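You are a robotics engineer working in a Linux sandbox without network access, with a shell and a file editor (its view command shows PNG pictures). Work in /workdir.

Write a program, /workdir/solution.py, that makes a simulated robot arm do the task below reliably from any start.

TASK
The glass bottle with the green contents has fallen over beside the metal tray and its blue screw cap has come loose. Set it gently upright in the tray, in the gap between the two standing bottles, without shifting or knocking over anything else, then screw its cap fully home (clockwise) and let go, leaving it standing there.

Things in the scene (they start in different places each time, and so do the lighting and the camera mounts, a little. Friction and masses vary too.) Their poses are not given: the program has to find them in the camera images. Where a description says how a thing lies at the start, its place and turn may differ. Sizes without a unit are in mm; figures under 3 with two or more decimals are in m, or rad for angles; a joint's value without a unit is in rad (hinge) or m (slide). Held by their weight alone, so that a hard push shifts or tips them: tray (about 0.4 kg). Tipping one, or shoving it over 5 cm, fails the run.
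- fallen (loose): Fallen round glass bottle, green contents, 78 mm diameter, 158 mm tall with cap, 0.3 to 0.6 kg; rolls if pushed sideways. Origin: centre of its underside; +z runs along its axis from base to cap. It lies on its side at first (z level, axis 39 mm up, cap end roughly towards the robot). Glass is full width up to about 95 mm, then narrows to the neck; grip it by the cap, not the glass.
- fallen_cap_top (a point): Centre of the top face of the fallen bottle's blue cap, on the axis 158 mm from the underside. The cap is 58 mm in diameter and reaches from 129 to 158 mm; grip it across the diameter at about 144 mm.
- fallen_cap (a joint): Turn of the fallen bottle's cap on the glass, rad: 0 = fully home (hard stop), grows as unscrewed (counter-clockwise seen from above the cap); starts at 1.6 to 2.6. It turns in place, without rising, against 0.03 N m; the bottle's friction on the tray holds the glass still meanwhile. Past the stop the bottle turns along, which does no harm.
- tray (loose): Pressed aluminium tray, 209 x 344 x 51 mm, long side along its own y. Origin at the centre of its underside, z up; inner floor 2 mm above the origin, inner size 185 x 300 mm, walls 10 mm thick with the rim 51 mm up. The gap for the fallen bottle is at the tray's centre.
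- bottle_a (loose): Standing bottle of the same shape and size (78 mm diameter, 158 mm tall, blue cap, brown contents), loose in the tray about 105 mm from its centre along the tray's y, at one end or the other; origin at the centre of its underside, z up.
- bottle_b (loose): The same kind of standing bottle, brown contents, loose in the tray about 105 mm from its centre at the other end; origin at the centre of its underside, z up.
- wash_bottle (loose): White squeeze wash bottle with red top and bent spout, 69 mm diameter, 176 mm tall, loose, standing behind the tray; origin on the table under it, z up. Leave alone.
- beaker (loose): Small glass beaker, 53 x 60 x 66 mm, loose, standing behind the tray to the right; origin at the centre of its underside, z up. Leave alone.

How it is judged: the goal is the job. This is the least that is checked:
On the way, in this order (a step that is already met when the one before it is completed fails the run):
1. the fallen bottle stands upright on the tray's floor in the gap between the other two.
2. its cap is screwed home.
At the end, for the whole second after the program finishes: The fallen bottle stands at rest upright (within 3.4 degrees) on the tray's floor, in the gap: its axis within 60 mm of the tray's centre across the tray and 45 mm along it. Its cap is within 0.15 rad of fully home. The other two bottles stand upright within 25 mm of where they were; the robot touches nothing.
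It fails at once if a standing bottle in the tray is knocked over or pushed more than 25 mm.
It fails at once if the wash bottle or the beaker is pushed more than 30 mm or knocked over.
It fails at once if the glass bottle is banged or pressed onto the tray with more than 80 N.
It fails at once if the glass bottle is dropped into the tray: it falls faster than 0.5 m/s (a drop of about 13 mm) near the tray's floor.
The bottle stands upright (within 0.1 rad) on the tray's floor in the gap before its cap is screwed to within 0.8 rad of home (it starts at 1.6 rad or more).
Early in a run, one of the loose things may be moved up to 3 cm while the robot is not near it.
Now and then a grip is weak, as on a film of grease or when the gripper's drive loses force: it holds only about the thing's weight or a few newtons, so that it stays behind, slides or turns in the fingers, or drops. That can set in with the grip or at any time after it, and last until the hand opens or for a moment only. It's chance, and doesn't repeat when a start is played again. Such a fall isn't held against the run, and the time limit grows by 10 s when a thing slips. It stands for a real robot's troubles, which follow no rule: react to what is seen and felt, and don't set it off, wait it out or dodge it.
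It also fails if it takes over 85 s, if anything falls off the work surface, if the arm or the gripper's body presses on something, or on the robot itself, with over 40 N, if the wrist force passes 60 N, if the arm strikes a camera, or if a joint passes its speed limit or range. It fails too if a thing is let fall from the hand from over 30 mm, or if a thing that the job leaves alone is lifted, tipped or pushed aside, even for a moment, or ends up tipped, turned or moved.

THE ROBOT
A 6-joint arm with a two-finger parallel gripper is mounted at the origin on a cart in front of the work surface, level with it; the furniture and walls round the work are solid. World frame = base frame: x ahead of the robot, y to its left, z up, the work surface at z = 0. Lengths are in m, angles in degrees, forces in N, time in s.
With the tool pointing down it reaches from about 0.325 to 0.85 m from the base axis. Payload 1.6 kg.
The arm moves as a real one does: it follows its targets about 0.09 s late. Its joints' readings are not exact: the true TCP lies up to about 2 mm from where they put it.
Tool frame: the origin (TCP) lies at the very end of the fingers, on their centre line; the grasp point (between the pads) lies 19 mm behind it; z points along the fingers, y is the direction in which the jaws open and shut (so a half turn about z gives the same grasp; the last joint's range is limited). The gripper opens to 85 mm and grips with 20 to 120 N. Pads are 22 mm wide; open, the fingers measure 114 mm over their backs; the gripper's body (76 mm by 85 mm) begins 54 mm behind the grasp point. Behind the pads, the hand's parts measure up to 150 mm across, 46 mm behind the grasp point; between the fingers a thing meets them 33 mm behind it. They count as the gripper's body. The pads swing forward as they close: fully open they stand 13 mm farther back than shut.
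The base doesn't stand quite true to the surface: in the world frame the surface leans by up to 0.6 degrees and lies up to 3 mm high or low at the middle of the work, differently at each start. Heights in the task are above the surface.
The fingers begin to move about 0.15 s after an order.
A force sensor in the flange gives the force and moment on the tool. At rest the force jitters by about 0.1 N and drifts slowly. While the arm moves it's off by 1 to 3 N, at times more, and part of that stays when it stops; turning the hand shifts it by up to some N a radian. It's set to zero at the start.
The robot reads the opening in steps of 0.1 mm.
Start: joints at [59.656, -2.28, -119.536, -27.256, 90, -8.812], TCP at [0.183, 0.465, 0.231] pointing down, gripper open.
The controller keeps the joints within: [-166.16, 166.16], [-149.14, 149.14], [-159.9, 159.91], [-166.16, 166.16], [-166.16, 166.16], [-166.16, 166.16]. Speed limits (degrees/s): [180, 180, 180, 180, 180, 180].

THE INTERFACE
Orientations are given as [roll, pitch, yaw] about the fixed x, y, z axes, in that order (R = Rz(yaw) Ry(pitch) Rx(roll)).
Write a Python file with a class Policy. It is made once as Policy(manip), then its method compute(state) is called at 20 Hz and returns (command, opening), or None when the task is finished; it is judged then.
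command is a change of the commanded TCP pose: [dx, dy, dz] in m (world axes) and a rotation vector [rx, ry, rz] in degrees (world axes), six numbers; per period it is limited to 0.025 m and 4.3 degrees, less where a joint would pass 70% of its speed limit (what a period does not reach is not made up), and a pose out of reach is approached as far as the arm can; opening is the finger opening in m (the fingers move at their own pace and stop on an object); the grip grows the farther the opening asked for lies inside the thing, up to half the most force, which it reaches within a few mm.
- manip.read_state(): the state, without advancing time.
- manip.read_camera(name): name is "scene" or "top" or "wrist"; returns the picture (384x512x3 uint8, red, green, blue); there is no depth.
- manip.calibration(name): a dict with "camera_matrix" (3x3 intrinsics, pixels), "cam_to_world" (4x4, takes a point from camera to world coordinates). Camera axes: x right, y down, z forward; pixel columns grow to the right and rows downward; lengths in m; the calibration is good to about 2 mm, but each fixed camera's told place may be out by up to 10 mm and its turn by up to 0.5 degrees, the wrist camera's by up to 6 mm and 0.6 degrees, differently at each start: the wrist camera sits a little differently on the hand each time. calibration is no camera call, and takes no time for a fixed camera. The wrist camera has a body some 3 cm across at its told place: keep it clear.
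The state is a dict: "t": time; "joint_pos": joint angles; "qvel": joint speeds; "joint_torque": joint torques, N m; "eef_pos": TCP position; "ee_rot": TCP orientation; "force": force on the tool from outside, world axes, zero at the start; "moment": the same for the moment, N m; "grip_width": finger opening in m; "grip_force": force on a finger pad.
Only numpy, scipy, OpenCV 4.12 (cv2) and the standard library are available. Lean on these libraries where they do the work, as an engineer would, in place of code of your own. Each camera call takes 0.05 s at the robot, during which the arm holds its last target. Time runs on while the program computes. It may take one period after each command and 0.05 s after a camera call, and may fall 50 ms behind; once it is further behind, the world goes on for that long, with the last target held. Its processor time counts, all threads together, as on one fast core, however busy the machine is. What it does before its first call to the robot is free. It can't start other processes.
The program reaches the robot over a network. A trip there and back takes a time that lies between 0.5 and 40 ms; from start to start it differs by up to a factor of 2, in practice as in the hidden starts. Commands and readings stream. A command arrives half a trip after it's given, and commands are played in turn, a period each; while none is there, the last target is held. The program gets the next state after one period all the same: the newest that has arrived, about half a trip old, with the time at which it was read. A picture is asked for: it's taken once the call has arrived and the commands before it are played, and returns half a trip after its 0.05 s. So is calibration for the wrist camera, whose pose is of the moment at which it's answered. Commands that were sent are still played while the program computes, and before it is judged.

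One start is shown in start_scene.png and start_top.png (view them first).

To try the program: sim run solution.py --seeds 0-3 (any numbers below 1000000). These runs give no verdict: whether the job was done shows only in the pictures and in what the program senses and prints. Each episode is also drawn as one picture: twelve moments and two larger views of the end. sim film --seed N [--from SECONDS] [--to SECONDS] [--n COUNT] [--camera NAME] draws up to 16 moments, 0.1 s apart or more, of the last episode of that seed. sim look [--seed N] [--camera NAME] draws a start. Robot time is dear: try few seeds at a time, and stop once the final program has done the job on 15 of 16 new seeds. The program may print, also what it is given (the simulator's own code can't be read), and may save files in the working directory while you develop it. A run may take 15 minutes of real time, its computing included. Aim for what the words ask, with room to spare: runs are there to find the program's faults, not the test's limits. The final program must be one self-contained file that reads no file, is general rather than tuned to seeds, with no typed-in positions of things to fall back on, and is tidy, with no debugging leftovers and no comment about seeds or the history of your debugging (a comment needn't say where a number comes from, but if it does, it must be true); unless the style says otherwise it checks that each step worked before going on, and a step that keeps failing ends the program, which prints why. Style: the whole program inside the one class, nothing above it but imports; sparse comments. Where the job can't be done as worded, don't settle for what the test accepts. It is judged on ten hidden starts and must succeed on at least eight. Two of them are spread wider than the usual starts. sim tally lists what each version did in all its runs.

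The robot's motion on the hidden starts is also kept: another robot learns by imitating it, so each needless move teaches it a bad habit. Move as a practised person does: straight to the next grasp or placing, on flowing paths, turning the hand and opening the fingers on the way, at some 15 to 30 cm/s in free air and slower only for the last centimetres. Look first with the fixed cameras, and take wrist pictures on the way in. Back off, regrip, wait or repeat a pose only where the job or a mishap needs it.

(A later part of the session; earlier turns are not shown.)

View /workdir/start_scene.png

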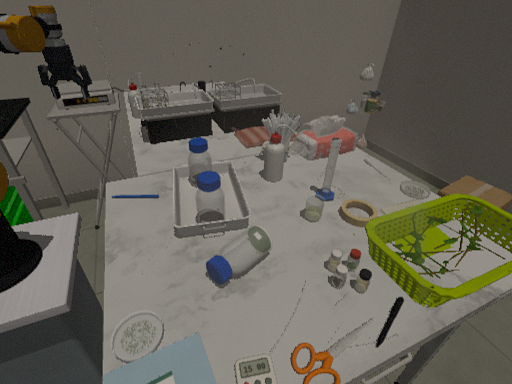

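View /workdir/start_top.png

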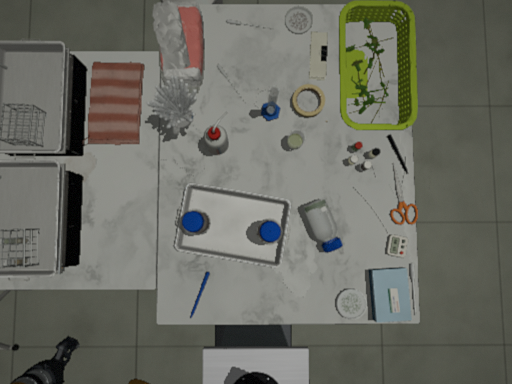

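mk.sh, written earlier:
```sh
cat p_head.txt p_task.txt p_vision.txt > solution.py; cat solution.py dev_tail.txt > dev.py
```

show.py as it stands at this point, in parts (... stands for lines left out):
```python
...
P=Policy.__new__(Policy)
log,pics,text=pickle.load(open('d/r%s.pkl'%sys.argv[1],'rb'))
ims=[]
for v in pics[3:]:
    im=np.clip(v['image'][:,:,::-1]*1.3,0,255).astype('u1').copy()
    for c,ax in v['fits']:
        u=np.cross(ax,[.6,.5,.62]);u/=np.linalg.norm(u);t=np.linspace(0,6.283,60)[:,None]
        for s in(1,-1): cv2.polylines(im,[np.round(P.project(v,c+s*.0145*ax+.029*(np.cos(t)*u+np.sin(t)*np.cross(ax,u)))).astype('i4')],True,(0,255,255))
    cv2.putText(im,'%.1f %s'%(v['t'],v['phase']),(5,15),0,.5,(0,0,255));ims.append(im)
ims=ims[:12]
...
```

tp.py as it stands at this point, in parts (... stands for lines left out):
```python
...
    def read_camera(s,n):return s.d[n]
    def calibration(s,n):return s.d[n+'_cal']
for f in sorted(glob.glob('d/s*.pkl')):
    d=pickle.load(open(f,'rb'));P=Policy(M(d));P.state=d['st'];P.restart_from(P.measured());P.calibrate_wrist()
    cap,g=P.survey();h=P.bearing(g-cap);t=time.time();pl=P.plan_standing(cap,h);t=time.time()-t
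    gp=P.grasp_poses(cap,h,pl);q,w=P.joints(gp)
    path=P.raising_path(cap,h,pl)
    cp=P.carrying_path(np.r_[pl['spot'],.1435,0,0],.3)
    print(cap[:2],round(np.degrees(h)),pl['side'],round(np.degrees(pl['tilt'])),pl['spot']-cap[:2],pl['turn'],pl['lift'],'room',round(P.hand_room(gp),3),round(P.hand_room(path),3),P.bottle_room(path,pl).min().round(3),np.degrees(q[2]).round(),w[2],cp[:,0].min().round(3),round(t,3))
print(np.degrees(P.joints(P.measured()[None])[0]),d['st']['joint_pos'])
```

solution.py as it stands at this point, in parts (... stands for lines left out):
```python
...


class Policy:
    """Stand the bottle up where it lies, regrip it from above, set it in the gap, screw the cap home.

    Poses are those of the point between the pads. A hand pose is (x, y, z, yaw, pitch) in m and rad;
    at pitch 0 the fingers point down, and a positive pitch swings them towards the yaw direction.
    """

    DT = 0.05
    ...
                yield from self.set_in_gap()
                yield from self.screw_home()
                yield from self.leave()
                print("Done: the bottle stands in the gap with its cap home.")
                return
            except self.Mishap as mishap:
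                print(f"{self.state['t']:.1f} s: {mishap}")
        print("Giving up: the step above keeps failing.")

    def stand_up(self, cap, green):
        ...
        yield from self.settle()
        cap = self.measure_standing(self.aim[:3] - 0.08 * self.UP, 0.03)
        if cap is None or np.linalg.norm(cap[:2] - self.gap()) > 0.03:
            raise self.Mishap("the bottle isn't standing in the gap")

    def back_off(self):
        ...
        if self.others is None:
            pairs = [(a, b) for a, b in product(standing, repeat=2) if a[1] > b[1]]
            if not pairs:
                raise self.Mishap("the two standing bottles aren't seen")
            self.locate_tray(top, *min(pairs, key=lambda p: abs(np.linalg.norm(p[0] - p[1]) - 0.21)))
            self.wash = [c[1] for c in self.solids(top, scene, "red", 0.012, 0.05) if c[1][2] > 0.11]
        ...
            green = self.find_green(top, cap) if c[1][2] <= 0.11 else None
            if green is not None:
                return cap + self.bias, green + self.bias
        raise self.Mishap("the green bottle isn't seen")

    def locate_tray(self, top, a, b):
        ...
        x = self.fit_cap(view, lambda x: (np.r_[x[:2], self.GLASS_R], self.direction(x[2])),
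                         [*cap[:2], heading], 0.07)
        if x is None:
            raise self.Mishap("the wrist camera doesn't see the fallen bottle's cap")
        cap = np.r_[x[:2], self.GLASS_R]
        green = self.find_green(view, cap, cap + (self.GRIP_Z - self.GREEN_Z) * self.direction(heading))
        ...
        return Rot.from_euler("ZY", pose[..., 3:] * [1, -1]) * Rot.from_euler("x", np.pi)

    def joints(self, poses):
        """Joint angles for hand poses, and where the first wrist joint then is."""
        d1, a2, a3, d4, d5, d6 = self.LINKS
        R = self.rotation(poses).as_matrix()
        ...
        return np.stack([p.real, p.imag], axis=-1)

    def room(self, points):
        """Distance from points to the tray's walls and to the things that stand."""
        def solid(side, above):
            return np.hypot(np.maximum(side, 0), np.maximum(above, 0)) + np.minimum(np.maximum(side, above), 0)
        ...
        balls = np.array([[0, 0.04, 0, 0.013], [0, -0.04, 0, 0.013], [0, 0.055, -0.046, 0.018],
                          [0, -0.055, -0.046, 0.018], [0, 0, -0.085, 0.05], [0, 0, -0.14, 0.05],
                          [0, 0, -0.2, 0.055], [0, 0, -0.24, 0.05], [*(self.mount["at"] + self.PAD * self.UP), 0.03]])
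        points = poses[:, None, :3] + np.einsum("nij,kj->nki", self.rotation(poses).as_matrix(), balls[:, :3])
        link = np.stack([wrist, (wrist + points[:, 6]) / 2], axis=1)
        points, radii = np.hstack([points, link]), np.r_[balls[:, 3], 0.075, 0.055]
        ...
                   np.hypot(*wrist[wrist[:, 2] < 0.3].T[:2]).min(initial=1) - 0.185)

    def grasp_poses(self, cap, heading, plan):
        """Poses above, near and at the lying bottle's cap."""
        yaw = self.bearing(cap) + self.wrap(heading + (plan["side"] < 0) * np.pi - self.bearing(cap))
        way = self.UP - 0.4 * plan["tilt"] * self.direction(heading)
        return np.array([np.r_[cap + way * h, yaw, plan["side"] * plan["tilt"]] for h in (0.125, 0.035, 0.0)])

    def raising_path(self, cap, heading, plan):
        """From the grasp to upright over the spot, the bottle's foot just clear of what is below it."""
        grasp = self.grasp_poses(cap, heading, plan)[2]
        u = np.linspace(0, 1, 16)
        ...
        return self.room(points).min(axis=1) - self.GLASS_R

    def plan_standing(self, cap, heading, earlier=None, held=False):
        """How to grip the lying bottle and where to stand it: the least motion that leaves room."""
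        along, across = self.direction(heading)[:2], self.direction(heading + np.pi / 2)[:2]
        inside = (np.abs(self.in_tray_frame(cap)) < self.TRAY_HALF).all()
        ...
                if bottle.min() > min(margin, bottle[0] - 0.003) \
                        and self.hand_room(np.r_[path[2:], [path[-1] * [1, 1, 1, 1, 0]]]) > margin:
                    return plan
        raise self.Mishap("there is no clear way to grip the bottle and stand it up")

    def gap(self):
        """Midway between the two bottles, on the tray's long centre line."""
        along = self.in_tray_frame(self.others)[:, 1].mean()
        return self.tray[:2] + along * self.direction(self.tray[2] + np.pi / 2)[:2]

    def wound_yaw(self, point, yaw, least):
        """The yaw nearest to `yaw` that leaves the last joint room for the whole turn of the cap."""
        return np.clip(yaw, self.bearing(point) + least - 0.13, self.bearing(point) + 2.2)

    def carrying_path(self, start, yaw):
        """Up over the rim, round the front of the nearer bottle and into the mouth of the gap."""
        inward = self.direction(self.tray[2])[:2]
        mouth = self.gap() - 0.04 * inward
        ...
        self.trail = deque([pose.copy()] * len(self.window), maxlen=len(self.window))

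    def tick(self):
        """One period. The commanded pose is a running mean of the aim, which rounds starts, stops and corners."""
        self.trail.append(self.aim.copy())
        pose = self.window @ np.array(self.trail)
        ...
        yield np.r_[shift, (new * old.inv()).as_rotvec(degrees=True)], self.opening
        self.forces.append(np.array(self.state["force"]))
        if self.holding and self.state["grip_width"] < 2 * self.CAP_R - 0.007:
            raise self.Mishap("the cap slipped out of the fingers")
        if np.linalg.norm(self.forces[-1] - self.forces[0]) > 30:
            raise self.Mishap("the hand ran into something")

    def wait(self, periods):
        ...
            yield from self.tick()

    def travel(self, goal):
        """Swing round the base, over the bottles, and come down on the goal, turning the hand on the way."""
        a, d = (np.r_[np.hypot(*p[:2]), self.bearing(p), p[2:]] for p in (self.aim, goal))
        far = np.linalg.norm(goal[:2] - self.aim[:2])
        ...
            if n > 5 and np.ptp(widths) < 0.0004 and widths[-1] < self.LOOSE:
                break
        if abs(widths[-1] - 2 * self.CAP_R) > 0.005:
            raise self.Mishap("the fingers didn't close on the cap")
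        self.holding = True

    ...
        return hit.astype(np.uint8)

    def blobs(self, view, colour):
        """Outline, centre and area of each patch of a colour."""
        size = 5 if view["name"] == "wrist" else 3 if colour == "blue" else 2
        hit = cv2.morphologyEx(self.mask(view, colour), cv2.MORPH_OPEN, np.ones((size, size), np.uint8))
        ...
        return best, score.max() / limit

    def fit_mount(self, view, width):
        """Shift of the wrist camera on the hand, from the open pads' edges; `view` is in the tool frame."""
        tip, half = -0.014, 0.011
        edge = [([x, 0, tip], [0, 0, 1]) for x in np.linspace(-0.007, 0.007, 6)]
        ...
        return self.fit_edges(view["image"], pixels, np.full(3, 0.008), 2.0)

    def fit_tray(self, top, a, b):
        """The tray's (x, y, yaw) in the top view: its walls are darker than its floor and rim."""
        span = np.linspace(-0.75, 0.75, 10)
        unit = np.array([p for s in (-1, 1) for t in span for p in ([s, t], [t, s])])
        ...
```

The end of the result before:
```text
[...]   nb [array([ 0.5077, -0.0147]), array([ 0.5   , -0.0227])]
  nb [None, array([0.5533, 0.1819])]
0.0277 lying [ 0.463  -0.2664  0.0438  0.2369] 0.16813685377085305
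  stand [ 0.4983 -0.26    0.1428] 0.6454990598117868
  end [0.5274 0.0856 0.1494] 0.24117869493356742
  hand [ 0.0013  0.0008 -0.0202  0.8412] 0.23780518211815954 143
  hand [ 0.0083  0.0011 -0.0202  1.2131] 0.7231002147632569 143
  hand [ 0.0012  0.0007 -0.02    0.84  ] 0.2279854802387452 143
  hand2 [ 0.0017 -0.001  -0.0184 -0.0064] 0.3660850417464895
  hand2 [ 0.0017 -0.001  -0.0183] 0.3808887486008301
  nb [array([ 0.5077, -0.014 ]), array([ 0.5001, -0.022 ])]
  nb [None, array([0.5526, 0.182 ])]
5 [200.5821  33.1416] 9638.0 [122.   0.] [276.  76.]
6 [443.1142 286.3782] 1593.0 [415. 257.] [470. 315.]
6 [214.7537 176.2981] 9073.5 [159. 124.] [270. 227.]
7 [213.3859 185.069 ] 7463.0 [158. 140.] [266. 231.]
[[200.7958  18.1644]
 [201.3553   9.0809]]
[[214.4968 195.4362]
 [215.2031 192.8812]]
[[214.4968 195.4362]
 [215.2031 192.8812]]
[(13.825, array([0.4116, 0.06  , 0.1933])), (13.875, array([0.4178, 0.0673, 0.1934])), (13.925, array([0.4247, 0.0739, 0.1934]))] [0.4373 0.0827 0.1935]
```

```bash
cd /workdir; cat > solution.py <<'E'
from collections import deque
from itertools import product

import cv2
import numpy as np
from scipy.optimize import least_squares
from scipy.spatial.transform import Rotation as Rot


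class Policy:
    """Stand the bottle up where it lies, regrip it from above, set it in the gap, screw the cap home.

    A hand pose is (x, y, z, yaw, pitch) of the point between the pads, in m and rad. At pitch 0 the
    fingers point down; a positive pitch swings them towards the yaw direction.
    """

    DT = 0.05
    UP = np.array([0.0, 0.0, 1.0])
    PAD = 0.021
    OPEN, LOOSE, SHUT = 0.085, 0.074, 0.048
    GLASS_R, CAP_R, GRIP_Z, CAP_TO_GREEN = 0.039, 0.0282, 0.1435, 0.128
    DISCS = {"blue": (CAP_R, 0.0145), "green": (0.034, 0.007)}  # radius, half height
    TRAY_HALF, TRAY_INNER, RIM = np.array([0.1045, 0.172]), np.array([0.0925, 0.15]), 0.051
    LINKS = 0.2438, 0.3672, 0.3435, 0.0766, 0.2033, 0.2221
    JOINT_RANGE = np.radians([166.16, 149.14, 159.9, 166.16, 166.16, 166.16])

    class Mishap(Exception):
        pass

    def __init__(self, manip):
        self.manip = manip
        self.steps = self.job()
        self.opening = self.OPEN
        self.holding = False
        self.home = False
        self.way_back = []
        self.forces = deque(maxlen=6)
        self.window = np.hanning(11)[1:-1] / np.hanning(11).sum()
        self.sent = self.mount = self.others = None
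        self.top_error = np.zeros(3)
        self.spots = []

    def compute(self, state):
        self.state = state
        return next(self.steps, None)

    # ------------------------------------------------------------------ the job

    def job(self):
        self.sent = self.measured()
        self.restart_from(self.sent)
        self.calibrate_wrist()
        for attempt in range(6):
            try:
                if attempt:
                    cap, green = yield from self.recover()
                else:
                    cap, green = self.find_bottle([self.survey()])
                if green is not None:
                    self.home = False
                    cap = yield from self.stand_up(cap, green)
                elif self.home and self.in_gap(cap):
                    break
                else:
                    cap = yield from self.reach_standing(cap)
                cap = yield from self.grip_from_above(cap)
                if not self.in_gap(cap):
                    cap = yield from self.set_in_gap()
                yield from self.screw_home(cap)
                yield from self.leave()
                break
            except self.Mishap as mishap:
                print(f"{self.state['t']:.1f} s: {mishap}")
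        else:
            print("Giving up: the step above keeps failing.")
            return
        print("Done: the bottle stands in the gap with its cap home.")

    def stand_up(self, cap, green):
        heading = self.bearing(green - cap)
        plan = self.plan_standing(cap, heading)
        yield from self.travel(self.grasp_poses(cap, heading, plan)[0])
        for _ in range(3):
            cap, heading = self.measure_lying(cap, heading)
            self.review_tray(cap, heading)
            plan = self.plan_standing(cap, heading, plan)
            above, near, grasp = self.grasp_poses(cap, heading, plan)
            if np.linalg.norm(above[:2] - self.aim[:2]) < 0.05 and np.abs(above - self.aim)[3:].max() < 0.4:
                break
            yield from self.travel(above)
        self.opening = self.LOOSE
        yield from self.follow([(above + near) / 2 + [0, 0, -0.01, 0, 0], near], 0.15)
        yield from self.follow([grasp], 0.07)
        yield from self.wait(7)
        yield from self.close(lambda: self.review_tray(cap, heading))
        plan = self.plan_standing(cap, heading, plan, held=True)
        self.spots.append(plan["spot"])
        yield from self.follow(self.raising_path(cap, heading, plan), 0.16, 0.85)
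        pitch, offset = self.measure_in_hand(self.look("wrist"), self.aim)
        level = self.GRIP_Z - offset[2]
        if pitch != self.aim[4] or offset.any():
            yield from self.follow([np.r_[self.aim[:2], max(self.aim[2], level + 0.012), self.aim[3], pitch]], 0.1)
        yield from self.touch_down(level)
        yield from self.release(self.OPEN)
        return self.aim[:3] + offset

    def reach_standing(self, cap):
        yaw = self.wound_yaw(cap, self.aim[3])
        yield from self.travel(np.r_[cap[:2], self.GRIP_Z + 0.085, yaw, 0.0])
        cap = self.measure_standing(cap, 0.06)
        yield from self.follow([np.r_[cap + 0.04 * self.UP, yaw, 0.0]], 0.1)
        return cap

    def grip_from_above(self, cap):
        yield from self.follow([np.r_[cap, self.aim[3], 0.0]], 0.08)
        yield from self.wait(3)
        cap = self.measure_standing(cap, 0.04)
        yield from self.follow([np.r_[cap, self.aim[3:]]], 0.06)
        yield from self.wait(4)
        yield from self.close(self.review_tray)
        return cap

    def set_in_gap(self):
        start = self.aim.copy()
        yaw = self.wound_yaw(self.gap(), start[3])
        if self.in_tray(start):
            level = start[2]
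            yield from self.follow([start + [0, 0, 0.02, 0, 0]], 0.1)
        else:
            level = start[2] + 0.002
            yield from self.approach(self.carrying_path(start, yaw), 0.22)
        view = self.look("wrist")
        self.measure_neighbours(view)
        pitch, offset = self.measure_in_hand(view, self.aim)
        level -= offset[2]
        height = max(self.aim[2] - 0.025, level + 0.02)
        yield from self.follow([np.r_[self.gap() - offset[:2], height, yaw, pitch]], 0.11)
        yield from self.touch_down(level)
        if pitch or offset.any():
            yield from self.release(self.LOOSE)
            return (yield from self.grip_from_above(self.aim[:3] + offset))
        return self.aim[:3].copy()

    def screw_home(self, cap):
        for _ in range(3):
            stopped = yield from self.turn_to_stop()
            strain = self.state["moment"][2]
            yield from self.release(self.LOOSE)
            if stopped and strain - self.state["moment"][2] > 0.06:
                self.home = True
                return
            print(f"{self.state['t']:.1f} s: the cap's stop wasn't felt, gripping again")
            yield from self.follow([np.r_[cap, self.wound_yaw(cap, self.aim[3]), 0.0]], 0.05, 1.3)
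            cap = yield from self.grip_from_above(cap)
        raise self.Mishap("the cap doesn't come to its stop")

    def turn_to_stop(self):
        """Turn clockwise, pressing lightly so that the tray holds the glass, until the torque steps up."""
        torques = deque([self.state["moment"][2] + 0.03] * 20, maxlen=20)
        height, last = self.aim[2], self.bearing(self.aim) - 2.9
        coasting, stopped = 0, False
        while coasting < len(self.window):
            if stopped or self.aim[3] <= last:
                coasting += 1
            else:
                self.aim[3] = max(last, self.aim[3] - 1.15 * self.DT)
            excess = self.state["force"][2] - self.unloaded - 10.0
            self.aim[2] = np.clip(self.aim[2] + 1.2e-5 * excess, height - 0.005, height + 0.004)
            yield from self.tick()
            torques.append(self.state["moment"][2])
            recent = np.array(torques)
            stopped = stopped or recent[-3:].min() - np.median(recent[:-6]) > 0.06
        return stopped

    def leave(self):
        cap = self.aim[:3].copy()
        yield from self.follow([self.aim + [0, 0, 0.08, 0, 0]], 0.16)
        yield from self.settle()
        if not self.in_gap(self.measure_standing(cap, 0.03)):
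            raise self.Mishap("the bottle isn't standing in the gap")

    def recover(self):
        """Put back whatever is still held, get clear, and find the bottle again once it is still."""
        yield from self.settle()
        if self.holding and self.way_back:
            yield from self.follow(self.way_back[::-1], 0.08, 0.6)
            yield from self.settle()
        yield from self.release(self.OPEN)
        top = np.r_[self.aim[:2], max(self.aim[2], 0.27), self.aim[3], 0.0]
        yield from self.follow([np.r_[top[:2], max(self.aim[2], 0.21), self.aim[3:]], top], 0.18)
        yield from self.settle()
        if self.others is None:
            self.survey()
        before = None
        for _ in range(8):
            try:
                cap, green = self.find_bottle([self.look("wrist"), self.look("top")])
            except self.Mishap:
                aside = self.bearing(self.aim) + 0.55
                if aside > 1.3:
                    raise
                yield from self.follow([np.r_[0.45 * self.direction(aside)[:2], 0.28, aside, 0.0]], 0.25)
                yield from self.settle()
                continue
            if before is not None and np.linalg.norm(cap - before) < 0.005:
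                break
            before = cap
            yield from self.wait(4)
        if before is None:
            raise self.Mishap("the green bottle isn't seen")
        return cap, green

    # ------------------------------------------------------------------ moving

    def measured(self):
        x, y, z = Rot.from_euler("xyz", self.state["ee_rot"], degrees=True).as_matrix().T
        near = 0.0 if self.sent is None else self.sent[3]
        yaw = near + self.wrap(self.bearing(y) + np.pi / 2 - near)
        return np.r_[self.state["eef_pos"] - self.PAD * z, yaw, np.arctan2(x[2], -z[2])]

    def restart_from(self, pose):
        self.aim = pose.copy()
        self.trail = deque([pose.copy()] * len(self.window), maxlen=len(self.window))

    def tick(self):
        """One period. The commanded pose is a running mean of the aim, which rounds starts, stops and corners."""
        self.trail.append(self.aim.copy())
        step = self.window @ np.array(self.trail) - self.sent
        pose = self.sent + step / max(1, np.linalg.norm(step[:3]) / 0.02, np.hypot(*step[3:]) / 0.072)
        new, old = self.rotation(pose), self.rotation(self.sent)
        shift = pose[:3] - self.sent[:3] + self.PAD * (new.apply(self.UP) - old.apply(self.UP))
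        self.sent = pose
        yield np.r_[shift, (new * old.inv()).as_rotvec(degrees=True)], self.opening
        self.forces.append(np.array(self.state["force"]))
        if self.holding and self.state["grip_width"] < self.SHUT + 0.002:
            self.holding = False
            self.restart_from(self.sent)
            raise self.Mishap("the cap slipped out of the fingers")
        if np.linalg.norm(self.forces[-1] - self.forces[0]) > 30:
            self.forces.clear()
            self.restart_from(self.measured())
            raise self.Mishap("the hand ran into something")

    def wait(self, periods):
        for _ in range(periods):
            yield from self.tick()

    def settle(self):
        yield from self.wait(len(self.window))

    def follow(self, poses, speed, turning=1.0):
        path = np.vstack([self.aim, *poses])
        step = np.diff(path, axis=0)
        swing = np.abs(self.wrap(np.diff(self.joints(path)[0], axis=0))).max(1)
        spans = np.max([np.linalg.norm(step[:, :3], axis=1) / speed, np.hypot(*step[:, 3:].T) / turning,
                        swing / 1.6], axis=0)
        times = np.r_[0, np.cumsum(spans + 1e-6)]
        for t in np.linspace(0, times[-1], int(np.ceil(times[-1] / self.DT)) + 1)[1:]:
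            self.aim = np.array([np.interp(t, times, column) for column in path.T])
            self.way_back.append(self.sent)
            yield from self.tick()

    def approach(self, path, speed):
        """Follow a path, slowing near its end for a picture."""
        slow = np.linalg.norm(path[:, :3] - path[-1, :3], axis=1) < 0.035
        cut = len(path) - np.argmin(np.r_[slow[::-1], False])
        if cut:
            yield from self.follow(path[:cut], speed)
        yield from self.follow(path[cut:], 0.09)

    def travel(self, goal):
        """Swing round the base, over the bottles, and come down on the goal, turning the hand on the way."""
        a, d = (np.r_[np.hypot(*p[:2]), self.bearing(p), p[2:]] for p in (self.aim, goal))
        wanted = min(0.04, self.hand_room(np.array([self.aim])), self.hand_room(np.array([goal]))) - 0.004
        for height in max(a[2], d[2]) + np.arange(0, 0.13, 0.02):
            b, c = a + (d - a) * [0.4, 0.4, 0, 0.4, 0.1], d - (d - a) * [0, 0, 0, 0, 0.1]
            b[2] = c[2] = height
            path = self.bezier(a, b, c, d)
            path[:, :2] = path[:, :1] * np.c_[np.cos(path[:, 1]), np.sin(path[:, 1])]
            if self.hand_room(path) > wanted and self.hand_room(path[:-8]) > 1.5 * wanted - 0.02:
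                break
        yield from self.approach(path, 0.29)

    def close(self, meanwhile):
        self.unloaded = np.median(self.forces, axis=0)[2]
        self.opening = self.SHUT
        widths = deque(maxlen=3)
        for n in range(30):
            yield from self.tick()
            if n == 2:
                meanwhile()
            widths.append(self.state["grip_width"])
            if n > 4 and np.ptp(widths) < 0.0004 and widths[-1] < self.LOOSE - 0.004:
                break
        if abs(widths[-1] - 2 * self.CAP_R) > 0.005:
            raise self.Mishap("the fingers didn't close on the cap")
        self.holding, self.way_back = True, []

    def release(self, opening):
        self.holding, self.opening = False, opening
        for _ in range(30):
            yield from self.tick()
            if self.state["grip_width"] > 0.066:
                return
        raise self.Mishap("the fingers don't open")

    def touch_down(self, level):
        """Lower the bottle, ever slower, until the surface bears it."""
        history = deque([self.state["force"][2]], maxlen=14)
        while self.sent[2] > level - 0.016:
            self.aim[2] -= np.clip(2.5 * (self.aim[2] - level - 0.004), 0.014, 0.08) * self.DT
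            yield from self.tick()
            history.append(self.state["force"][2])
            high = self.sent[2] > level + 0.008
            if history[-1] - np.median(history) > (6.0 if high else 3.0):
                self.restart_from(self.measured() if high else self.sent)
                self.way_back = []
                return
        self.way_back = []
        raise self.Mishap("the surface wasn't felt under the bottle")

    # ------------------------------------------------------------------ planning

    @staticmethod
    def wrap(angle):
        return (angle + np.pi) % (2 * np.pi) - np.pi

    @staticmethod
    def bearing(v):
        return np.arctan2(v[1], v[0])

    @staticmethod
    def direction(angle):
        return np.array([np.cos(angle), np.sin(angle), 0.0])

    @staticmethod
    def bezier(a, b, c, d):
        u = np.linspace(0, 1, 31)[:, None]
        return (1 - u) ** 3 * a + 3 * u * (1 - u) ** 2 * b + 3 * u * u * (1 - u) * c + u ** 3 * d

    @staticmethod
    def rotation(pose):
        return Rot.from_euler("ZY", pose[..., 3:] * [1, -1]) * Rot.from_euler("x", np.pi)

    def joints(self, poses):
        """Joint angles for hand poses, and where the first wrist joint then is."""
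        d1, a2, a3, d4, d5, d6 = self.LINKS
        R = self.rotation(poses).as_matrix()
        centre = poses[:, :3] - (d6 - self.PAD) * R[:, :, 2]
        q1 = self.bearing(centre.T) - np.arcsin(np.minimum(1, d4 / np.hypot(*centre.T[:2])))
        base = Rot.from_rotvec(q1[:, None] * self.UP)
        lean, q5, q6 = (base.inv() * Rot.from_matrix(R[:, :, ::-1] * [1, -1, 1])).as_euler("YZX").T
        wrist = base.inv().apply(centre) - d5 * np.c_[np.sin(lean), 0 * lean, np.cos(lean)]
        r, h = wrist[:, 0], wrist[:, 2] - d1
        q3 = -np.arccos(np.clip((r * r + h * h - a2 * a2 - a3 * a3) / (2 * a2 * a3), -1, 1))
        q2 = np.arctan2(r, h) + np.arctan2(a3 * np.sin(q3), a2 + a3 * np.cos(q3))
        return np.c_[q1, q2, q3, self.wrap(lean - q2 + q3), q5 + np.pi / 2, q6], base.apply(wrist)

    def in_tray_frame(self, points):
        p = ((points[..., :2] - self.tray[:2]) @ [1, 1j]) * np.exp(-1j * self.tray[2])
        return np.stack([p.real, p.imag], axis=-1)

    def in_tray(self, point):
        return (np.abs(self.in_tray_frame(point)) < self.TRAY_HALF).all()

    def gap(self):
        """Midway between the two bottles, on the tray's long centre line."""
        along = self.in_tray_frame(self.others)[:, 1].mean()
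        return self.tray[:2] + along * self.direction(self.tray[2] + np.pi / 2)[:2]

    def in_gap(self, cap):
        return (np.abs(self.in_tray_frame(cap) - self.in_tray_frame(self.gap())) < [0.03, 0.015]).all()

    def wound_yaw(self, point, yaw):
        """The yaw nearest to `yaw` that leaves the last joint room for the whole turn of the cap."""
        return np.clip(yaw, self.bearing(point) + 0.15, self.bearing(point) + 2.2)

    def room(self, points):
        """Distance from points to the tray's walls and to the things that stand."""
        def solid(side, above):
            return np.hypot(np.maximum(side, 0), np.maximum(above, 0)) + np.minimum(np.maximum(side, above), 0)

        p, z = np.abs(self.in_tray_frame(points)), points[..., 2]
        body = solid(*np.moveaxis(p - self.TRAY_INNER - 0.002, -1, 0)) - 0.01
        handles = solid(p[..., 0] - 0.04, p[..., 1] - self.TRAY_HALF[1])
        gaps = [solid(np.maximum(np.minimum(body, handles), (self.TRAY_INNER - p).min(-1)), z - self.RIM)]
        for things, radius, height in ((self.others, self.GLASS_R, 0.12), (self.others, self.CAP_R, 0.16),
                                       (self.wash, 0.05, 0.19)):
            gaps += [solid(np.linalg.norm(points[..., :2] - c[:2], axis=-1) - radius, z - height) for c in things]
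        return np.min(gaps, axis=0)

    def hand_room(self, poses):
        """Least clearance of the hand and wrist over the poses; -1 if the arm can't take them."""
        q, wrist = self.joints(poses)
        if ((np.abs(q) > self.JOINT_RANGE - [0.1, 0.1, 0.12, 0.45, 0.35, 0.1]).any() or q[:, 2].max() > -0.3
                or q[:, 4].min() < 0.35 or np.abs(np.diff(q, axis=0)).max(initial=0) > 2):
            return -1.0
        # Fingers, linkages, body, wrist and camera as balls: x, y, z, radius.
        balls = np.array([[0, 0.04, 0, 0.013], [0, -0.04, 0, 0.013], [0, 0.055, -0.046, 0.018],
                          [0, -0.055, -0.046, 0.018], [0, 0, -0.085, 0.05], [0, 0, -0.14, 0.05],
                          [0, 0, -0.2, 0.055], [0, 0, -0.24, 0.05], [*(self.mount["at"] + self.PAD * self.UP), 0.03]])
        points = poses[:, None, :3] + np.einsum("nij,kj->nki", self.rotation(poses).as_matrix(), balls[:, :3])
        link = np.stack([wrist, (wrist + points[:, 6]) / 2], axis=1)
        points, radii = np.hstack([points, link]), np.r_[balls[:, 3], 0.075, 0.055]
        from_base = np.hypot(np.hypot(wrist[:, 0], wrist[:, 1]), np.maximum(wrist[:, 2] - self.LINKS[0], 0))
        return min((self.room(points) - radii).min(), (points[:, 4:, 2] - radii[4:]).min() - 0.035,
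                   from_base.min() - 0.185)

    def bottle_room(self, path, plan):
        rise = plan["tilt"] - plan["side"] * path[:, 4]
        level = plan["side"] * np.cos(rise)
        down = np.c_[level * np.cos(path[:, 3]), level * np.sin(path[:, 3]), -np.sin(rise)]
        points = path[:, None, :3] + down[:, None] * np.array([0.05, 0.085, 0.115])[:, None]
        return self.room(points).min(axis=1) - self.GLASS_R

    def grasp_poses(self, cap, heading, plan):
        """Poses above, near and at the lying bottle's cap."""
        yaw = self.bearing(cap) + self.wrap(heading + (plan["side"] < 0) * np.pi - self.bearing(cap))
        way = self.UP - (0.4 if plan["side"] > 0 else 1.3) * plan["tilt"] * self.direction(heading)
        way /= np.linalg.norm(way)
        return np.array([np.r_[cap + way * h, yaw, plan["side"] * plan["tilt"]] for h in (0.125, 0.035, 0.0)])

    def raising_path(self, cap, heading, plan):
        """From the grasp to upright over the spot, the bottle's foot just clear of what is below it."""
        grasp = self.grasp_poses(cap, heading, plan)[2]
        u = np.linspace(0, 1, 16)
        rise, shift = u * np.pi / 2, u * u * (3 - 2 * u)
        z = self.GRIP_Z * np.sin(rise) + self.GLASS_R * np.cos(rise) + 0.012 + plan["lift"]
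        return np.c_[cap[:2] + np.outer(shift, plan["spot"] - cap[:2]), np.maximum(z, cap[2] + 0.01),
                     grasp[3] + plan["turn"] * shift, grasp[4] - plan["side"] * rise]

    def plan_standing(self, cap, heading, earlier=None, held=False):
        """How to grip the lying bottle and where to stand it: the least motion that leaves room."""
        along, across = self.direction(heading)[:2], self.direction(heading + np.pi / 2)[:2]
        perched = self.in_tray(cap) or self.in_tray(cap[:2] + 0.12 * along) or cap[2] > 0.052
        spots = [cap[:2] + a * along + b * across for a in (0.035, 0.01) for b in (0, 0.02, -0.02, 0.04, -0.04)]
        if perched:
            spots.append(self.gap() - 0.18 * self.direction(self.tray[2])[:2])
        spots = [s for s in spots + self.spots[:1]
                 if self.room(np.r_[s, 0.03]) > self.GLASS_R + 0.018 and not self.in_tray(s)]
        grips = product((1, -1), np.radians([34, 26, 20, 12, 0]))
        plans = []
        for side, tilt in [(earlier["side"], earlier["tilt"])] if held else grips:
            plan = dict(side=side, tilt=tilt)
            room = 1.0 if held else self.hand_room(self.grasp_poses(cap, heading, plan))
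            for spot, turn in product(spots if room > -0.004 else [], (0, 0.4, -0.4, 0.9, -0.9, 1.6, -1.6)):
                away = np.linalg.norm(spot - cap[:2] - 0.035 * along)
                cost = 8 * away + 0.5 * abs(turn) - tilt + 0.3 * (side < 0) + 60 * max(0, 0.012 - room)
                if earlier is not None:
                    cost += 2 * abs(tilt - earlier["tilt"]) + (side != earlier["side"])
                plans.append((cost, dict(plan, spot=spot, turn=turn, lift=0.06 * (perched or away > 0.06))))
        plans.sort(key=lambda p: p[0])
        for margin, count in ((0.012, 80), (0.0, 400)):
            for _, plan in plans[:count]:
                path = self.raising_path(cap, heading, plan)
                standing = np.r_[path[-1, :2], self.GRIP_Z, path[-1, 3:]]
                bottle = self.bottle_room(path, plan)
                if (bottle.min() > min(margin, bottle[0] - 0.003)
                        and self.hand_room(np.r_[path[2:], [standing, standing * [1, 1, 1, 1, 0]]]) > margin):
                    return plan
        raise self.Mishap("there is no clear way to grip the bottle and stand it up")

    def carrying_path(self, start, yaw):
        """Up over the rim, round the front of the nearer bottle and into the mouth of the gap."""
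        inward = self.direction(self.tray[2])[:2]
        mouth = self.gap() - 0.045 * inward
        behind = max(0.0, (start[:2] - mouth) @ inward)
        tight = np.linalg.norm(self.others[:, None, :2] - [start[:2], mouth], axis=2).min()
        for swing in np.arange(0.0, 0.2, 0.01):
            xy = self.bezier(start[:2], start[:2] - 0.8 * (behind + swing) * inward, mouth - swing * inward, mouth)
            if np.linalg.norm(self.others[:, None, :2] - xy, axis=2).min() > min(tight, 0.115) - 0.003:
                break
        run = np.r_[0, np.cumsum(np.linalg.norm(np.diff(xy, axis=0), axis=1))]
        blocked = self.room(np.c_[xy, np.full(len(xy), 0.03)]) < self.GLASS_R + 0.018
        free = np.clip(run[blocked].min(initial=1), 1e-3, 0.06)
        rise = np.sqrt(1 - (1 - np.minimum(run / free, 1)) ** 2)
        path = np.c_[xy, start[2] + 0.075 * rise, start[3] + (yaw - start[3]) * run / run[-1], 0 * run]
        return np.insert(path, 1, np.r_[start[:2], (start[2] + path[1, 2]) / 2, start[3:]], axis=0)

    # ------------------------------------------------------------------ looking

    def look(self, name):
        image = self.manip.read_camera(name)
        if name != "wrist" or self.mount is None:
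            told = self.manip.calibration(name)
            pose = np.array(told["cam_to_world"])
            view = dict(K=np.array(told["camera_matrix"]), R=pose[:3, :3], at=pose[:3, 3])
            view["at"] = view["at"] + self.top_error * (name == "top")
        else:
            # The picture is one period older than the state that follows it.
            before, after = self.state, self.manip.read_state()
            share = max(0.0, 1 - self.DT / max(after["t"] - before["t"], 1e-3))
            R = Rot.from_euler("xyz", [before["ee_rot"], after["ee_rot"]], degrees=True).mean([1 - share, share])
            tcp = (1 - share) * np.array(before["eef_pos"]) + share * np.array(after["eef_pos"])
            view = dict(K=self.mount["K"], R=R.as_matrix() @ self.mount["R"], at=R.apply(self.mount["at"]) + tcp)
        return dict(view, name=name, image=image, blobs={})

    def calibrate_wrist(self):
        view = self.look("wrist")
        R = Rot.from_euler("xyz", self.state["ee_rot"], degrees=True).as_matrix()
        view.update(R=R.T @ view["R"], at=R.T @ (view["at"] - self.state["eef_pos"]))
        shift, score = self.fit_mount(view, self.state["grip_width"])
        self.mount = dict(K=view["K"], R=view["R"], at=view["at"] + shift * (score > 0.25))

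    def survey(self):
        """Find the tray and the things that stand with the fixed cameras. Returns the top view."""
        top, scene = self.look("top"), self.look("scene")
        self.wash = self.tall_things(top, scene, "red", 0.012, 0.05)
        caps = self.tall_things(top, scene, "blue", 0.026, 0.064)
        if len(caps) < 2:
            caps = self.standing_caps(top)
        pairs = [(a, b) for a, b in product(caps, repeat=2) if a[1] > b[1] and 0.15 < np.linalg.norm(a - b) < 0.27]
        if not pairs:
            raise self.Mishap("the two standing bottles aren't seen")
        self.locate_tray(top, *min(pairs, key=lambda p: abs(np.linalg.norm(p[0] - p[1]) - 0.21)))
        return top

    def locate_tray(self, top, a, b):
        guess = np.r_[(a + b)[:2] / 2, self.bearing(a - b) - np.pi / 2]
        tray, score = self.fit_tray(top, guess)
        self.others, self.tray = np.array([a, b]), tray if score > 0.45 else guess

    def standing_caps(self, view):
        sized = (self.place(view, blob, self.GRIP_Z) for blob in self.blobs(view, "blue"))
        return [p for p, size, length in sized if 0.046 < size < 0.064 and length < 0.075 and np.hypot(*p[:2]) < 0.83]

    def find_bottle(self, views):
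        """The green bottle's cap and, if the bottle lies, the centre of its contents."""
        def ours(cap):
            return np.linalg.norm(self.others - cap, axis=1).min() > 0.04

        for view in views:
            lying = []
            for blob in self.blobs(view, "blue"):
                cap, size, length = self.place(view, blob, self.GLASS_R)
                if (0.028 < size < 0.056 and length < 0.075 and np.hypot(*cap[:2]) < 0.83
                        and ours(self.place(view, blob, self.GRIP_Z)[0])):
                    lying.append((*self.find_green(view, cap), cap))
            green, _, cap = min(lying, key=lambda found: found[1], default=(None, 0, None))
            if green is not None:
                return cap, green
            for cap in filter(ours, self.standing_caps(view)):
                return cap, None
        raise self.Mishap("the green bottle isn't seen")

    def review_tray(self, cap=None, heading=None):
        """Look again in case something has moved. The lying bottle's known place shows the top camera's error."""
        top = self.look("top")
        pair = self.others.copy()
        for seen in self.standing_caps(top):
            pair[np.linalg.norm(self.others - seen, axis=1) < 0.05] = seen
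        if np.abs(pair - self.others).max() > 0.005:
            self.locate_tray(top, *pair)
        if cap is not None and cap[2] < 0.05:
            cap = np.r_[cap[:2], self.GLASS_R]
            true = cap + self.CAP_TO_GREEN * self.direction(heading)
            green, _ = self.find_green(top, cap, true)
            if green is not None and np.linalg.norm(true - green) < 0.028:
                self.correct_top(true - green)

    def correct_top(self, shift):
        self.others, self.tray, self.top_error = self.others + shift, self.tray + shift, self.top_error + shift

    def measure_lying(self, cap, heading):
        view = self.look("wrist")
        x = self.fit_disc(view, "blue", lambda x: (x[:3], self.direction(x[3])), [*cap, heading], 0.08)
        if x is None or not 0.02 < x[2] < 0.11:
            raise self.Mishap("the wrist camera doesn't see the fallen bottle's cap")
        cap = np.r_[x[:2], max(x[2], 0.035)]
        green, _ = self.find_green(view, cap, cap + self.CAP_TO_GREEN * self.direction(heading))
        if green is not None:
            heading += self.wrap(self.bearing(green - cap) - heading)
        return cap, heading

    def measure_standing(self, near, reach):
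        cap = self.fit_disc(self.look("wrist"), "blue", lambda x: (x, self.UP), near, reach)
        if cap is None or abs(cap[2] - self.GRIP_Z) > 0.016:
            raise self.Mishap("the bottle isn't standing where it should be")
        return cap

    def measure_in_hand(self, view, pose):
        """The pitch that holds the bottle upright, and how far the cap has slid from between the pads."""
        def axis(pitch):
            return np.array([-np.sin(pitch), 0.0, np.cos(pitch)])

        view = dict(view, R=self.mount["R"], at=self.mount["at"] + self.PAD * self.UP)
        pitch, cap = pose[4], np.zeros(3)
        options = np.arange(-1.3, 0.5, 0.03)
        rail = self.project(view, self.CAP_TO_GREEN * np.array([axis(p) for p in options]))
        for _, centre, area in self.blobs(view, "green"):
            gaps = np.linalg.norm(rail - centre, axis=1)
            if area > 2500 and gaps.min() < 25:
                pitch = options[gaps.argmin()]
                break
        else:
            gaps = None
        x = self.fit_disc(view, "blue", lambda x: (x, axis(pitch)), cap, 0.05)
        cap = cap if x is None else x
        if gaps is not None:
            x = self.fit_disc(view, "green", lambda x: (cap + 0.132 * axis(x[0]), axis(x[0])), [pitch], 0.05)
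            pitch = pose[4] if x is None or abs(x[0] - pose[4]) < 0.06 else x[0]
        offset = self.rotation(np.r_[pose[:4], pitch]).apply(cap)
        return pitch, offset * (np.linalg.norm(offset) > 0.007)

    def measure_neighbours(self, view):
        shifts = []
        for cap in self.others:
            x = self.fit_disc(view, "blue", lambda x: (np.r_[x, self.GRIP_Z + 0.002], self.UP), cap[:2], 0.035)
            if x is not None and np.linalg.norm(x - cap[:2]) < 0.025:
                shifts.append(np.r_[x - cap[:2], 0.0])
        if shifts:
            self.correct_top(np.mean(shifts, axis=0))

    # ------------------------------------------------------------------ image analysis

    @staticmethod
    def project(view, points):
        local = (points - view["at"]) @ view["R"]
        return local[..., :2] / local[..., 2:] * view["K"][0, 0] + view["K"][:2, 2]

    @staticmethod
    def ray(view, pixel):
        return view["R"] @ np.r_[(pixel - view["K"][:2, 2]) / view["K"][0, 0], 1.0]

    def place(self, view, blob, z):
        """A blob's position, root area and length, if it is at height z."""
        ray = self.ray(view, blob[1])
        depth = (z - view["at"][2]) / ray[2]
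        scale = depth / view["K"][0, 0]
        length = max(cv2.minAreaRect(blob[0].astype(np.float32))[1])
        return view["at"] + ray * depth, np.sqrt(blob[2]) * scale, length * scale

    @staticmethod
    def sample(image, pixels):
        uv = pixels.reshape(len(pixels), -1, 2).astype(np.float32)
        return cv2.remap(image, uv, None, cv2.INTER_LINEAR, borderMode=cv2.BORDER_REPLICATE)

    @staticmethod
    def mask(image, colour):
        rgb = cv2.GaussianBlur(image, (0, 0), 0.7)
        coarse = rgb[::8, ::8].reshape(-1, 3)
        white = np.median(coarse[coarse[:, 1] >= np.percentile(coarse[:, 1], 65)], axis=0)
        r, g, b = (channel * np.float32(white.mean() / w) for channel, w in zip(cv2.split(rgb), white))
        if colour == "blue":
            hit = (b - r > 0.42 * b + 4) & (b - g > 0.3 * b + 3)
        elif colour == "green":
            hit = (g - r > 0.035 * g + 1) & (g - b > 0.06 * g + 1) & (b > 0.62 * g) & (g > 35)
        else:
            hit = (r - np.maximum(g, b) > 0.4 * r + 6) & (g - b < 0.15 * r)
        return hit.astype(np.uint8)

    def blobs(self, view, colour):
        """Outline, centre and area of each patch of a colour."""
        if colour not in view["blobs"]:
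            hit = self.mask(view["image"], colour)
            size = 5 if view["name"] == "wrist" else 3 if colour == "blue" else 2
            kernel = np.ones((size, size), np.uint8)
            hit = cv2.dilate(cv2.erode(hit, kernel, anchor=(0, 0)), kernel, anchor=(size - 1, size - 1))
            found = view["blobs"][colour] = []
            for outline in cv2.findContours(hit, cv2.RETR_EXTERNAL, cv2.CHAIN_APPROX_NONE)[0]:
                m = cv2.moments(cv2.convexHull(outline))
                if m["m00"] >= 10:
                    found.append((outline[:, 0].astype(float), np.array([m["m10"], m["m01"]]) / m["m00"], m["m00"]))
        return view["blobs"][colour]

    def tall_things(self, top, scene, colour, smallest, largest):
        """Things of a colour and a size that the two fixed cameras place at a standing cap's height."""
        found = []
        for a in self.blobs(top, colour):
            for b in self.blobs(scene, colour):
                rays = np.c_[self.ray(top, a[1]), -self.ray(scene, b[1])]
                depth = np.linalg.lstsq(rays, scene["at"] - top["at"], rcond=None)[0]
                miss = np.linalg.norm(rays @ depth + top["at"] - scene["at"])
                sizes = np.sqrt([a[2], b[2]]) * depth / [top["K"][0, 0], scene["K"][0, 0]]
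                height = top["at"][2] + rays[2, 0] * depth[0]
                if miss < 0.04 and smallest < sizes.min() and sizes.max() < largest and 0.11 < height < 0.19:
                    found.append(self.place(top, a, self.GRIP_Z)[0])
                    break
        return found

    def find_green(self, view, cap, near=None):
        """Centre of the green contents of a bottle lying with its cap at `cap`, and how ill it fits."""
        best, least = None, 0.03
        for blob in self.blobs(view, "green"):
            p, size, length = self.place(view, blob, cap[2])
            miss = abs(np.linalg.norm(p - cap) - self.CAP_TO_GREEN) + 0.5 * max(0, 0.055 - length)
            if size > 0.012 and length < 0.095 and miss < least and (near is None or np.linalg.norm(p - near) < 0.05):
                best, least = p, miss
        return best, least

    def fit_disc(self, view, colour, pose, start, reach):
        """Fit the outline of the cap or the contents; pose(x) gives centre and axis. Returns x, or None."""
        radius, half = self.DISCS[colour]
        x = np.array(start, float)
        centre = pose(x)[0]
        scale = view["K"][0, 0] / np.linalg.norm(centre - view["at"])
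        near = [(np.linalg.norm(b[1] - self.project(view, centre)) / scale, b[0])
                for b in self.blobs(view, colour) if 0.022 < np.sqrt(b[2]) / scale < 3.2 * radius]
        distance, edge = min(near, key=lambda b: b[0], default=(np.inf, None))
        if distance > reach:
            return None
        # Leave out where the outline meets the picture's border or the dark fingers.
        grey = cv2.cvtColor(view["image"], cv2.COLOR_RGB2GRAY)
        outward = np.roll(edge, 3, 0) - np.roll(edge, -3, 0)
        outward = outward[:, ::-1] * [1, -1] / (np.linalg.norm(outward, axis=1, keepdims=True) + 1e-9)
        inside = (edge > 5).all(1) & (edge < np.array(grey.shape[::-1]) - 6).all(1)
        free = self.sample(grey, edge + 4 * outward)[:, 0] > 0.3 * np.percentile(grey[::8, ::8], 80)
        edge = (edge + 0.5 * outward)[inside & free][::2]
        if len(edge) < 25:
            return None
        turn = np.linspace(0, 2 * np.pi, 72, endpoint=False)
        ring = np.c_[np.cos(turn), np.sin(turn)]
        seen = edge @ ring.T

        def misses(x):
            c, axis = pose(x)
            rim = c + radius * ring @ np.linalg.svd(axis[None])[2][1:]
            hull = self.project(view, np.r_[rim + half * axis, rim - half * axis])
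            return (seen - (hull @ ring.T).max(0)).max(1) / scale * 1000

        for loss, tolerance in (("soft_l1", 2.0), ("cauchy", 0.7)):
            x = least_squares(misses, x, loss=loss, f_scale=tolerance, x_scale="jac", ftol=1e-3, max_nfev=20).x
        return x if np.mean(np.abs(misses(x)) < 2.0) > 0.5 else None

    def fit_edges(self, image, pixels, spans, limit):
        """Grid search for the offset at which pixels(offsets, zoom) gives the best bright/dark pairs."""
        shade = cv2.GaussianBlur(np.log(image.astype(np.float32).mean(2) + 8), (0, 0), 0.8)
        grid = np.array(list(product(np.linspace(-1, 1, 13), repeat=3))) * spans
        best = np.zeros(3)
        for zoom, share in ((1.0, 0.999), (0.2, 0.99)):
            offsets = best + grid * zoom
            bright, dark = pixels(offsets, zoom)
            score = np.clip(self.sample(shade, bright) - self.sample(shade, dark), -limit, limit).mean(1)
            best = offsets[score >= np.quantile(score, share)].mean(0)
        return best, score.max() / limit

    def fit_mount(self, view, width):
        """Shift of the wrist camera on the hand, from the open pads' edges; `view` is in the tool frame."""
        tip, half = -0.014, 0.011
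        edges = [([x, 0, tip], [1, 0, 0], [0, 0, 1]) for x in np.linspace(-0.007, 0.007, 6)]
        edges += [([-half, 0, tip - z], [0, 0, 1], [-1, 0, 0]) for z in np.linspace(0.003, 0.018, 6)]
        edges += [([half - 0.0015, y, tip], [0, 1, 0], [1, 0, 1]) for y in np.linspace(0.001, 0.003, 4)]
        points, along, out = (np.array(v, float) for v in zip(*edges))
        points += [0, width / 2, 0]
        points, along, out = (np.r_[v, v * [1, -1, 1]] for v in (points, along, out))
        base = self.project(view, points)
        normal = (self.project(view, points + along * 1e-3) - base)[:, ::-1] * [1, -1]
        normal *= np.sign((normal * (self.project(view, points + out * 1e-3) - base)).sum(1))[:, None]
        normal /= np.linalg.norm(normal, axis=1, keepdims=True)

        def pixels(offsets, zoom):
            uv = self.project(view, points - offsets[:, None])
            return uv + normal * (1 + 2 * zoom), uv - normal * (1 + 2 * zoom)

        return self.fit_edges(view["image"], pixels, np.full(3, 0.008), 2.0)

    def fit_tray(self, top, guess):
        """The tray's (x, y, yaw) in the top view: its walls are darker than its floor and rim."""
        unit = np.array([p for s in (-1, 1) for t in np.linspace(-0.75, 0.75, 10) for p in ([s, t], [t, s])])
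        out = np.where(np.abs(unit) == 1, unit, 0)

        def pixels(offsets, _):
            pose, rings = guess + offsets, []
            for grow, z in ((-0.012, 0.002), (0.007, self.RIM), (-0.001, 0.028)):
                ring = (unit * self.TRAY_INNER + out * grow) @ [1, 1j]
                xy = ring * np.exp(1j * pose[:, 2:]) + pose[:, :1] + 1j * pose[:, 1:2]
                rings.append(self.project(top, np.dstack([xy.real, xy.imag, np.full(xy.shape, z)])))
            floor, rim, wall = rings
            return np.hstack([floor, rim]), np.hstack([wall, wall])

        offset, score = self.fit_edges(top["image"], pixels, np.array([0.036, 0.03, 0.27]), 0.4)
        return guess + offset, score
E
rm p_*.txt
echo 'cat solution.py dev_tail.txt > dev.py' > mk.sh
python3 - <<'E'
s=open('dev_tail.txt').read()
s=s.replace("'back_off'","'recover','turn_to_stop'").replace("('survey','measure_lying'","('find_bottle','measure_lying'")
s=s.replace("""    def fit_cap(s,view,pose,*a):
        x=super().fit_cap(view,pose,*a)
        if x is not None: s.pics[-1]['fits'].append(pose(x))
""","""    def fit_disc(s,view,col,pose,*a):
        x=super().fit_disc(view,col,pose,*a)
        if x is not None: s.pics[-1]['fits'].append((dict(view,image=None,blobs=None),col,*pose(x)))
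        else: s.say('   nofit',col)
""")
s=s.replace("'bias',s.bias","'err',s.top_error[:2]").replace("s.pics.append(dict(v,","s.pics.append(dict(v,blobs={},")
s=s.replace("import pickle, time, os","import pickle, time")
open('dev_tail.txt','w').write(s)
s=open('show.py').read()
s=s.replace("for c,ax in v['fits']:","for w,col,c,ax in v['fits']:").replace("P.project(v,c+s*.0145*ax+.029*","P.project(w,c+s*P.DISCS[col][1]*ax+P.DISCS[col][0]*").replace("for v in pics[3:]:","for v in [p for p in pics[3:] if p['name']=='wrist' or p['phase'].startswith('re')]:")
open('show.py','w').write(s)
s=open('tp.py').read()
s=s.replace("P.restart_from(P.measured())","P.sent=P.measured();P.restart_from(P.sent)").replace("cap,g=P.survey()","cap,g=P.find_bottle([P.survey()])").replace("round(t,3))","round(t,3),len(P.wash),len(P.standing_caps(P.look('top'))))")
open('tp.py','w').write(s)
E
sh mk.sh; python3 tp.py
```

```text
[ 0.514 -0.17 ] -15 1 26 [ 0.034 -0.009] 0 0.0 room 0.021 0.021 0.034 [ -29.   51. -133. -119.   96.  -13.] [ 0.268 -0.06   0.133] 0.518 0.009 1 2
[ 0.466 -0.247] 13 1 34 [0.034 0.008] 0 0.0 room 0.024 0.036 0.085 [ -47.   49. -136. -113.  119.  -55.] [ 0.225 -0.131  0.141] 0.386 0.013 1 2
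[ 0.532 -0.232] -38 1 26 [ 0.008 -0.006] 0 0.0 room 0.021 0.032 0.05 [ -30.   51. -126. -112.   87.    7.] [ 0.303 -0.087  0.131] 0.465 0.011 1 2
[ 0.423 -0.251] 30 1 34 [0.03  0.018] 0 0.0 room 0.024 0.036 0.095 [ -53.   38. -140.  -92.  124.  -82.] [ 0.204 -0.145  0.19 ] 0.398 0.014 1 2
[ 0.501 -0.215] -29 1 26 [ 0.031 -0.017] 0 0.0 room 0.021 0.033 0.105 [ -32.   51. -132. -119.   91.   -3.] [ 0.268 -0.076  0.131] 0.486 0.008 1 2
[ 0.411 -0.261] 21 1 34 [0.033 0.013] 0 0.0 room 0.024 0.036 0.055 [ -55.   42. -142. -103.  123.  -73.] [ 0.191 -0.138  0.173] 0.423 0.014 1 2
[ 0.507 -0.154] -38 1 26 [ 0.028 -0.021] 0 0.0 room 0.013 0.013 0.035 [ -23.   51. -134. -120.   83.   14.] [ 0.267 -0.029  0.133] 0.517 0.008 1 2
[ 0.466 -0.302] 9 1 34 [0.035 0.005] 0 0.0 room 0.024 0.036 0.136 [ -51.   49. -131. -108.  119.  -55.] [ 0.234 -0.169  0.141] 0.482 0.014 1 2
[ 0.497 -0.11 ] -32 1 26 [ 0.03  -0.019] 0 0.0 room 0.023 0.035 0.099 [ -19.   52. -137. -124.   84.   12.] [ 0.249 -0.004  0.133] 0.453 0.008 1 2
[ 0.407 -0.205] -20 1 12 [ 0.009 -0.003] 0 0.0 room 0.034 0.037 0.039 [ -38.   37. -145. -103.   94.  -17.] [ 0.211 -0.068  0.195] 0.414 0.009 1 2
[ 0.419 -0.252] -49 1 26 [ 0.023 -0.027] 0 0.0 room 0.022 0.034 0.198 [ -38.   53. -140. -128.   85.   10.] [ 0.217 -0.072  0.132] 0.391 0.008 1 2
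[ 0.42  -0.258] -16 1 26 [ 0.034 -0.009] 0 0.0 room 0.023 0.042 0.115 [ -46.   51. -141. -124.  103.  -27.] [ 0.204 -0.1    0.141] 0.36 0.009 1 2
[ 0.541 -0.22 ] 4 1 26 [0.034 0.022] 0 0.0 room 0.03 0.042 0.086 [ -35.   48. -126. -105.  106.  -36.] [ 0.297 -0.116  0.148] 0.42 0.012 1 2
[ 0.474 -0.19 ] 1 1 26 [0.035 0.001] 0 0.0 room 0.03 0.042 0.116 [ -37.   48. -138. -118.  106.  -35.] [ 0.234 -0.079  0.147] 0.469 0.013 1 2
[ 0.546 -0.134] -17 1 26 [ 0.01  -0.003] 0 0.0 room 0.019 0.027 0.042 [ -23.   51. -129. -116.   92.   -5.] [ 0.293 -0.038  0.131] 0.468 0.011 1 2
[ 0.486 -0.168] -24 1 26 [ 0.032 -0.014] 0 0.0 room 0.021 0.033 0.082 [ -28.   52. -137. -125.   92.   -4.] [ 0.245 -0.045  0.131] 0.453 0.009 1 2
[[  59.67    -2.273 -119.669  -27.129   89.959   -8.806]] [  59.664   -2.279 -119.674  -27.126   89.974   -8.812]
```

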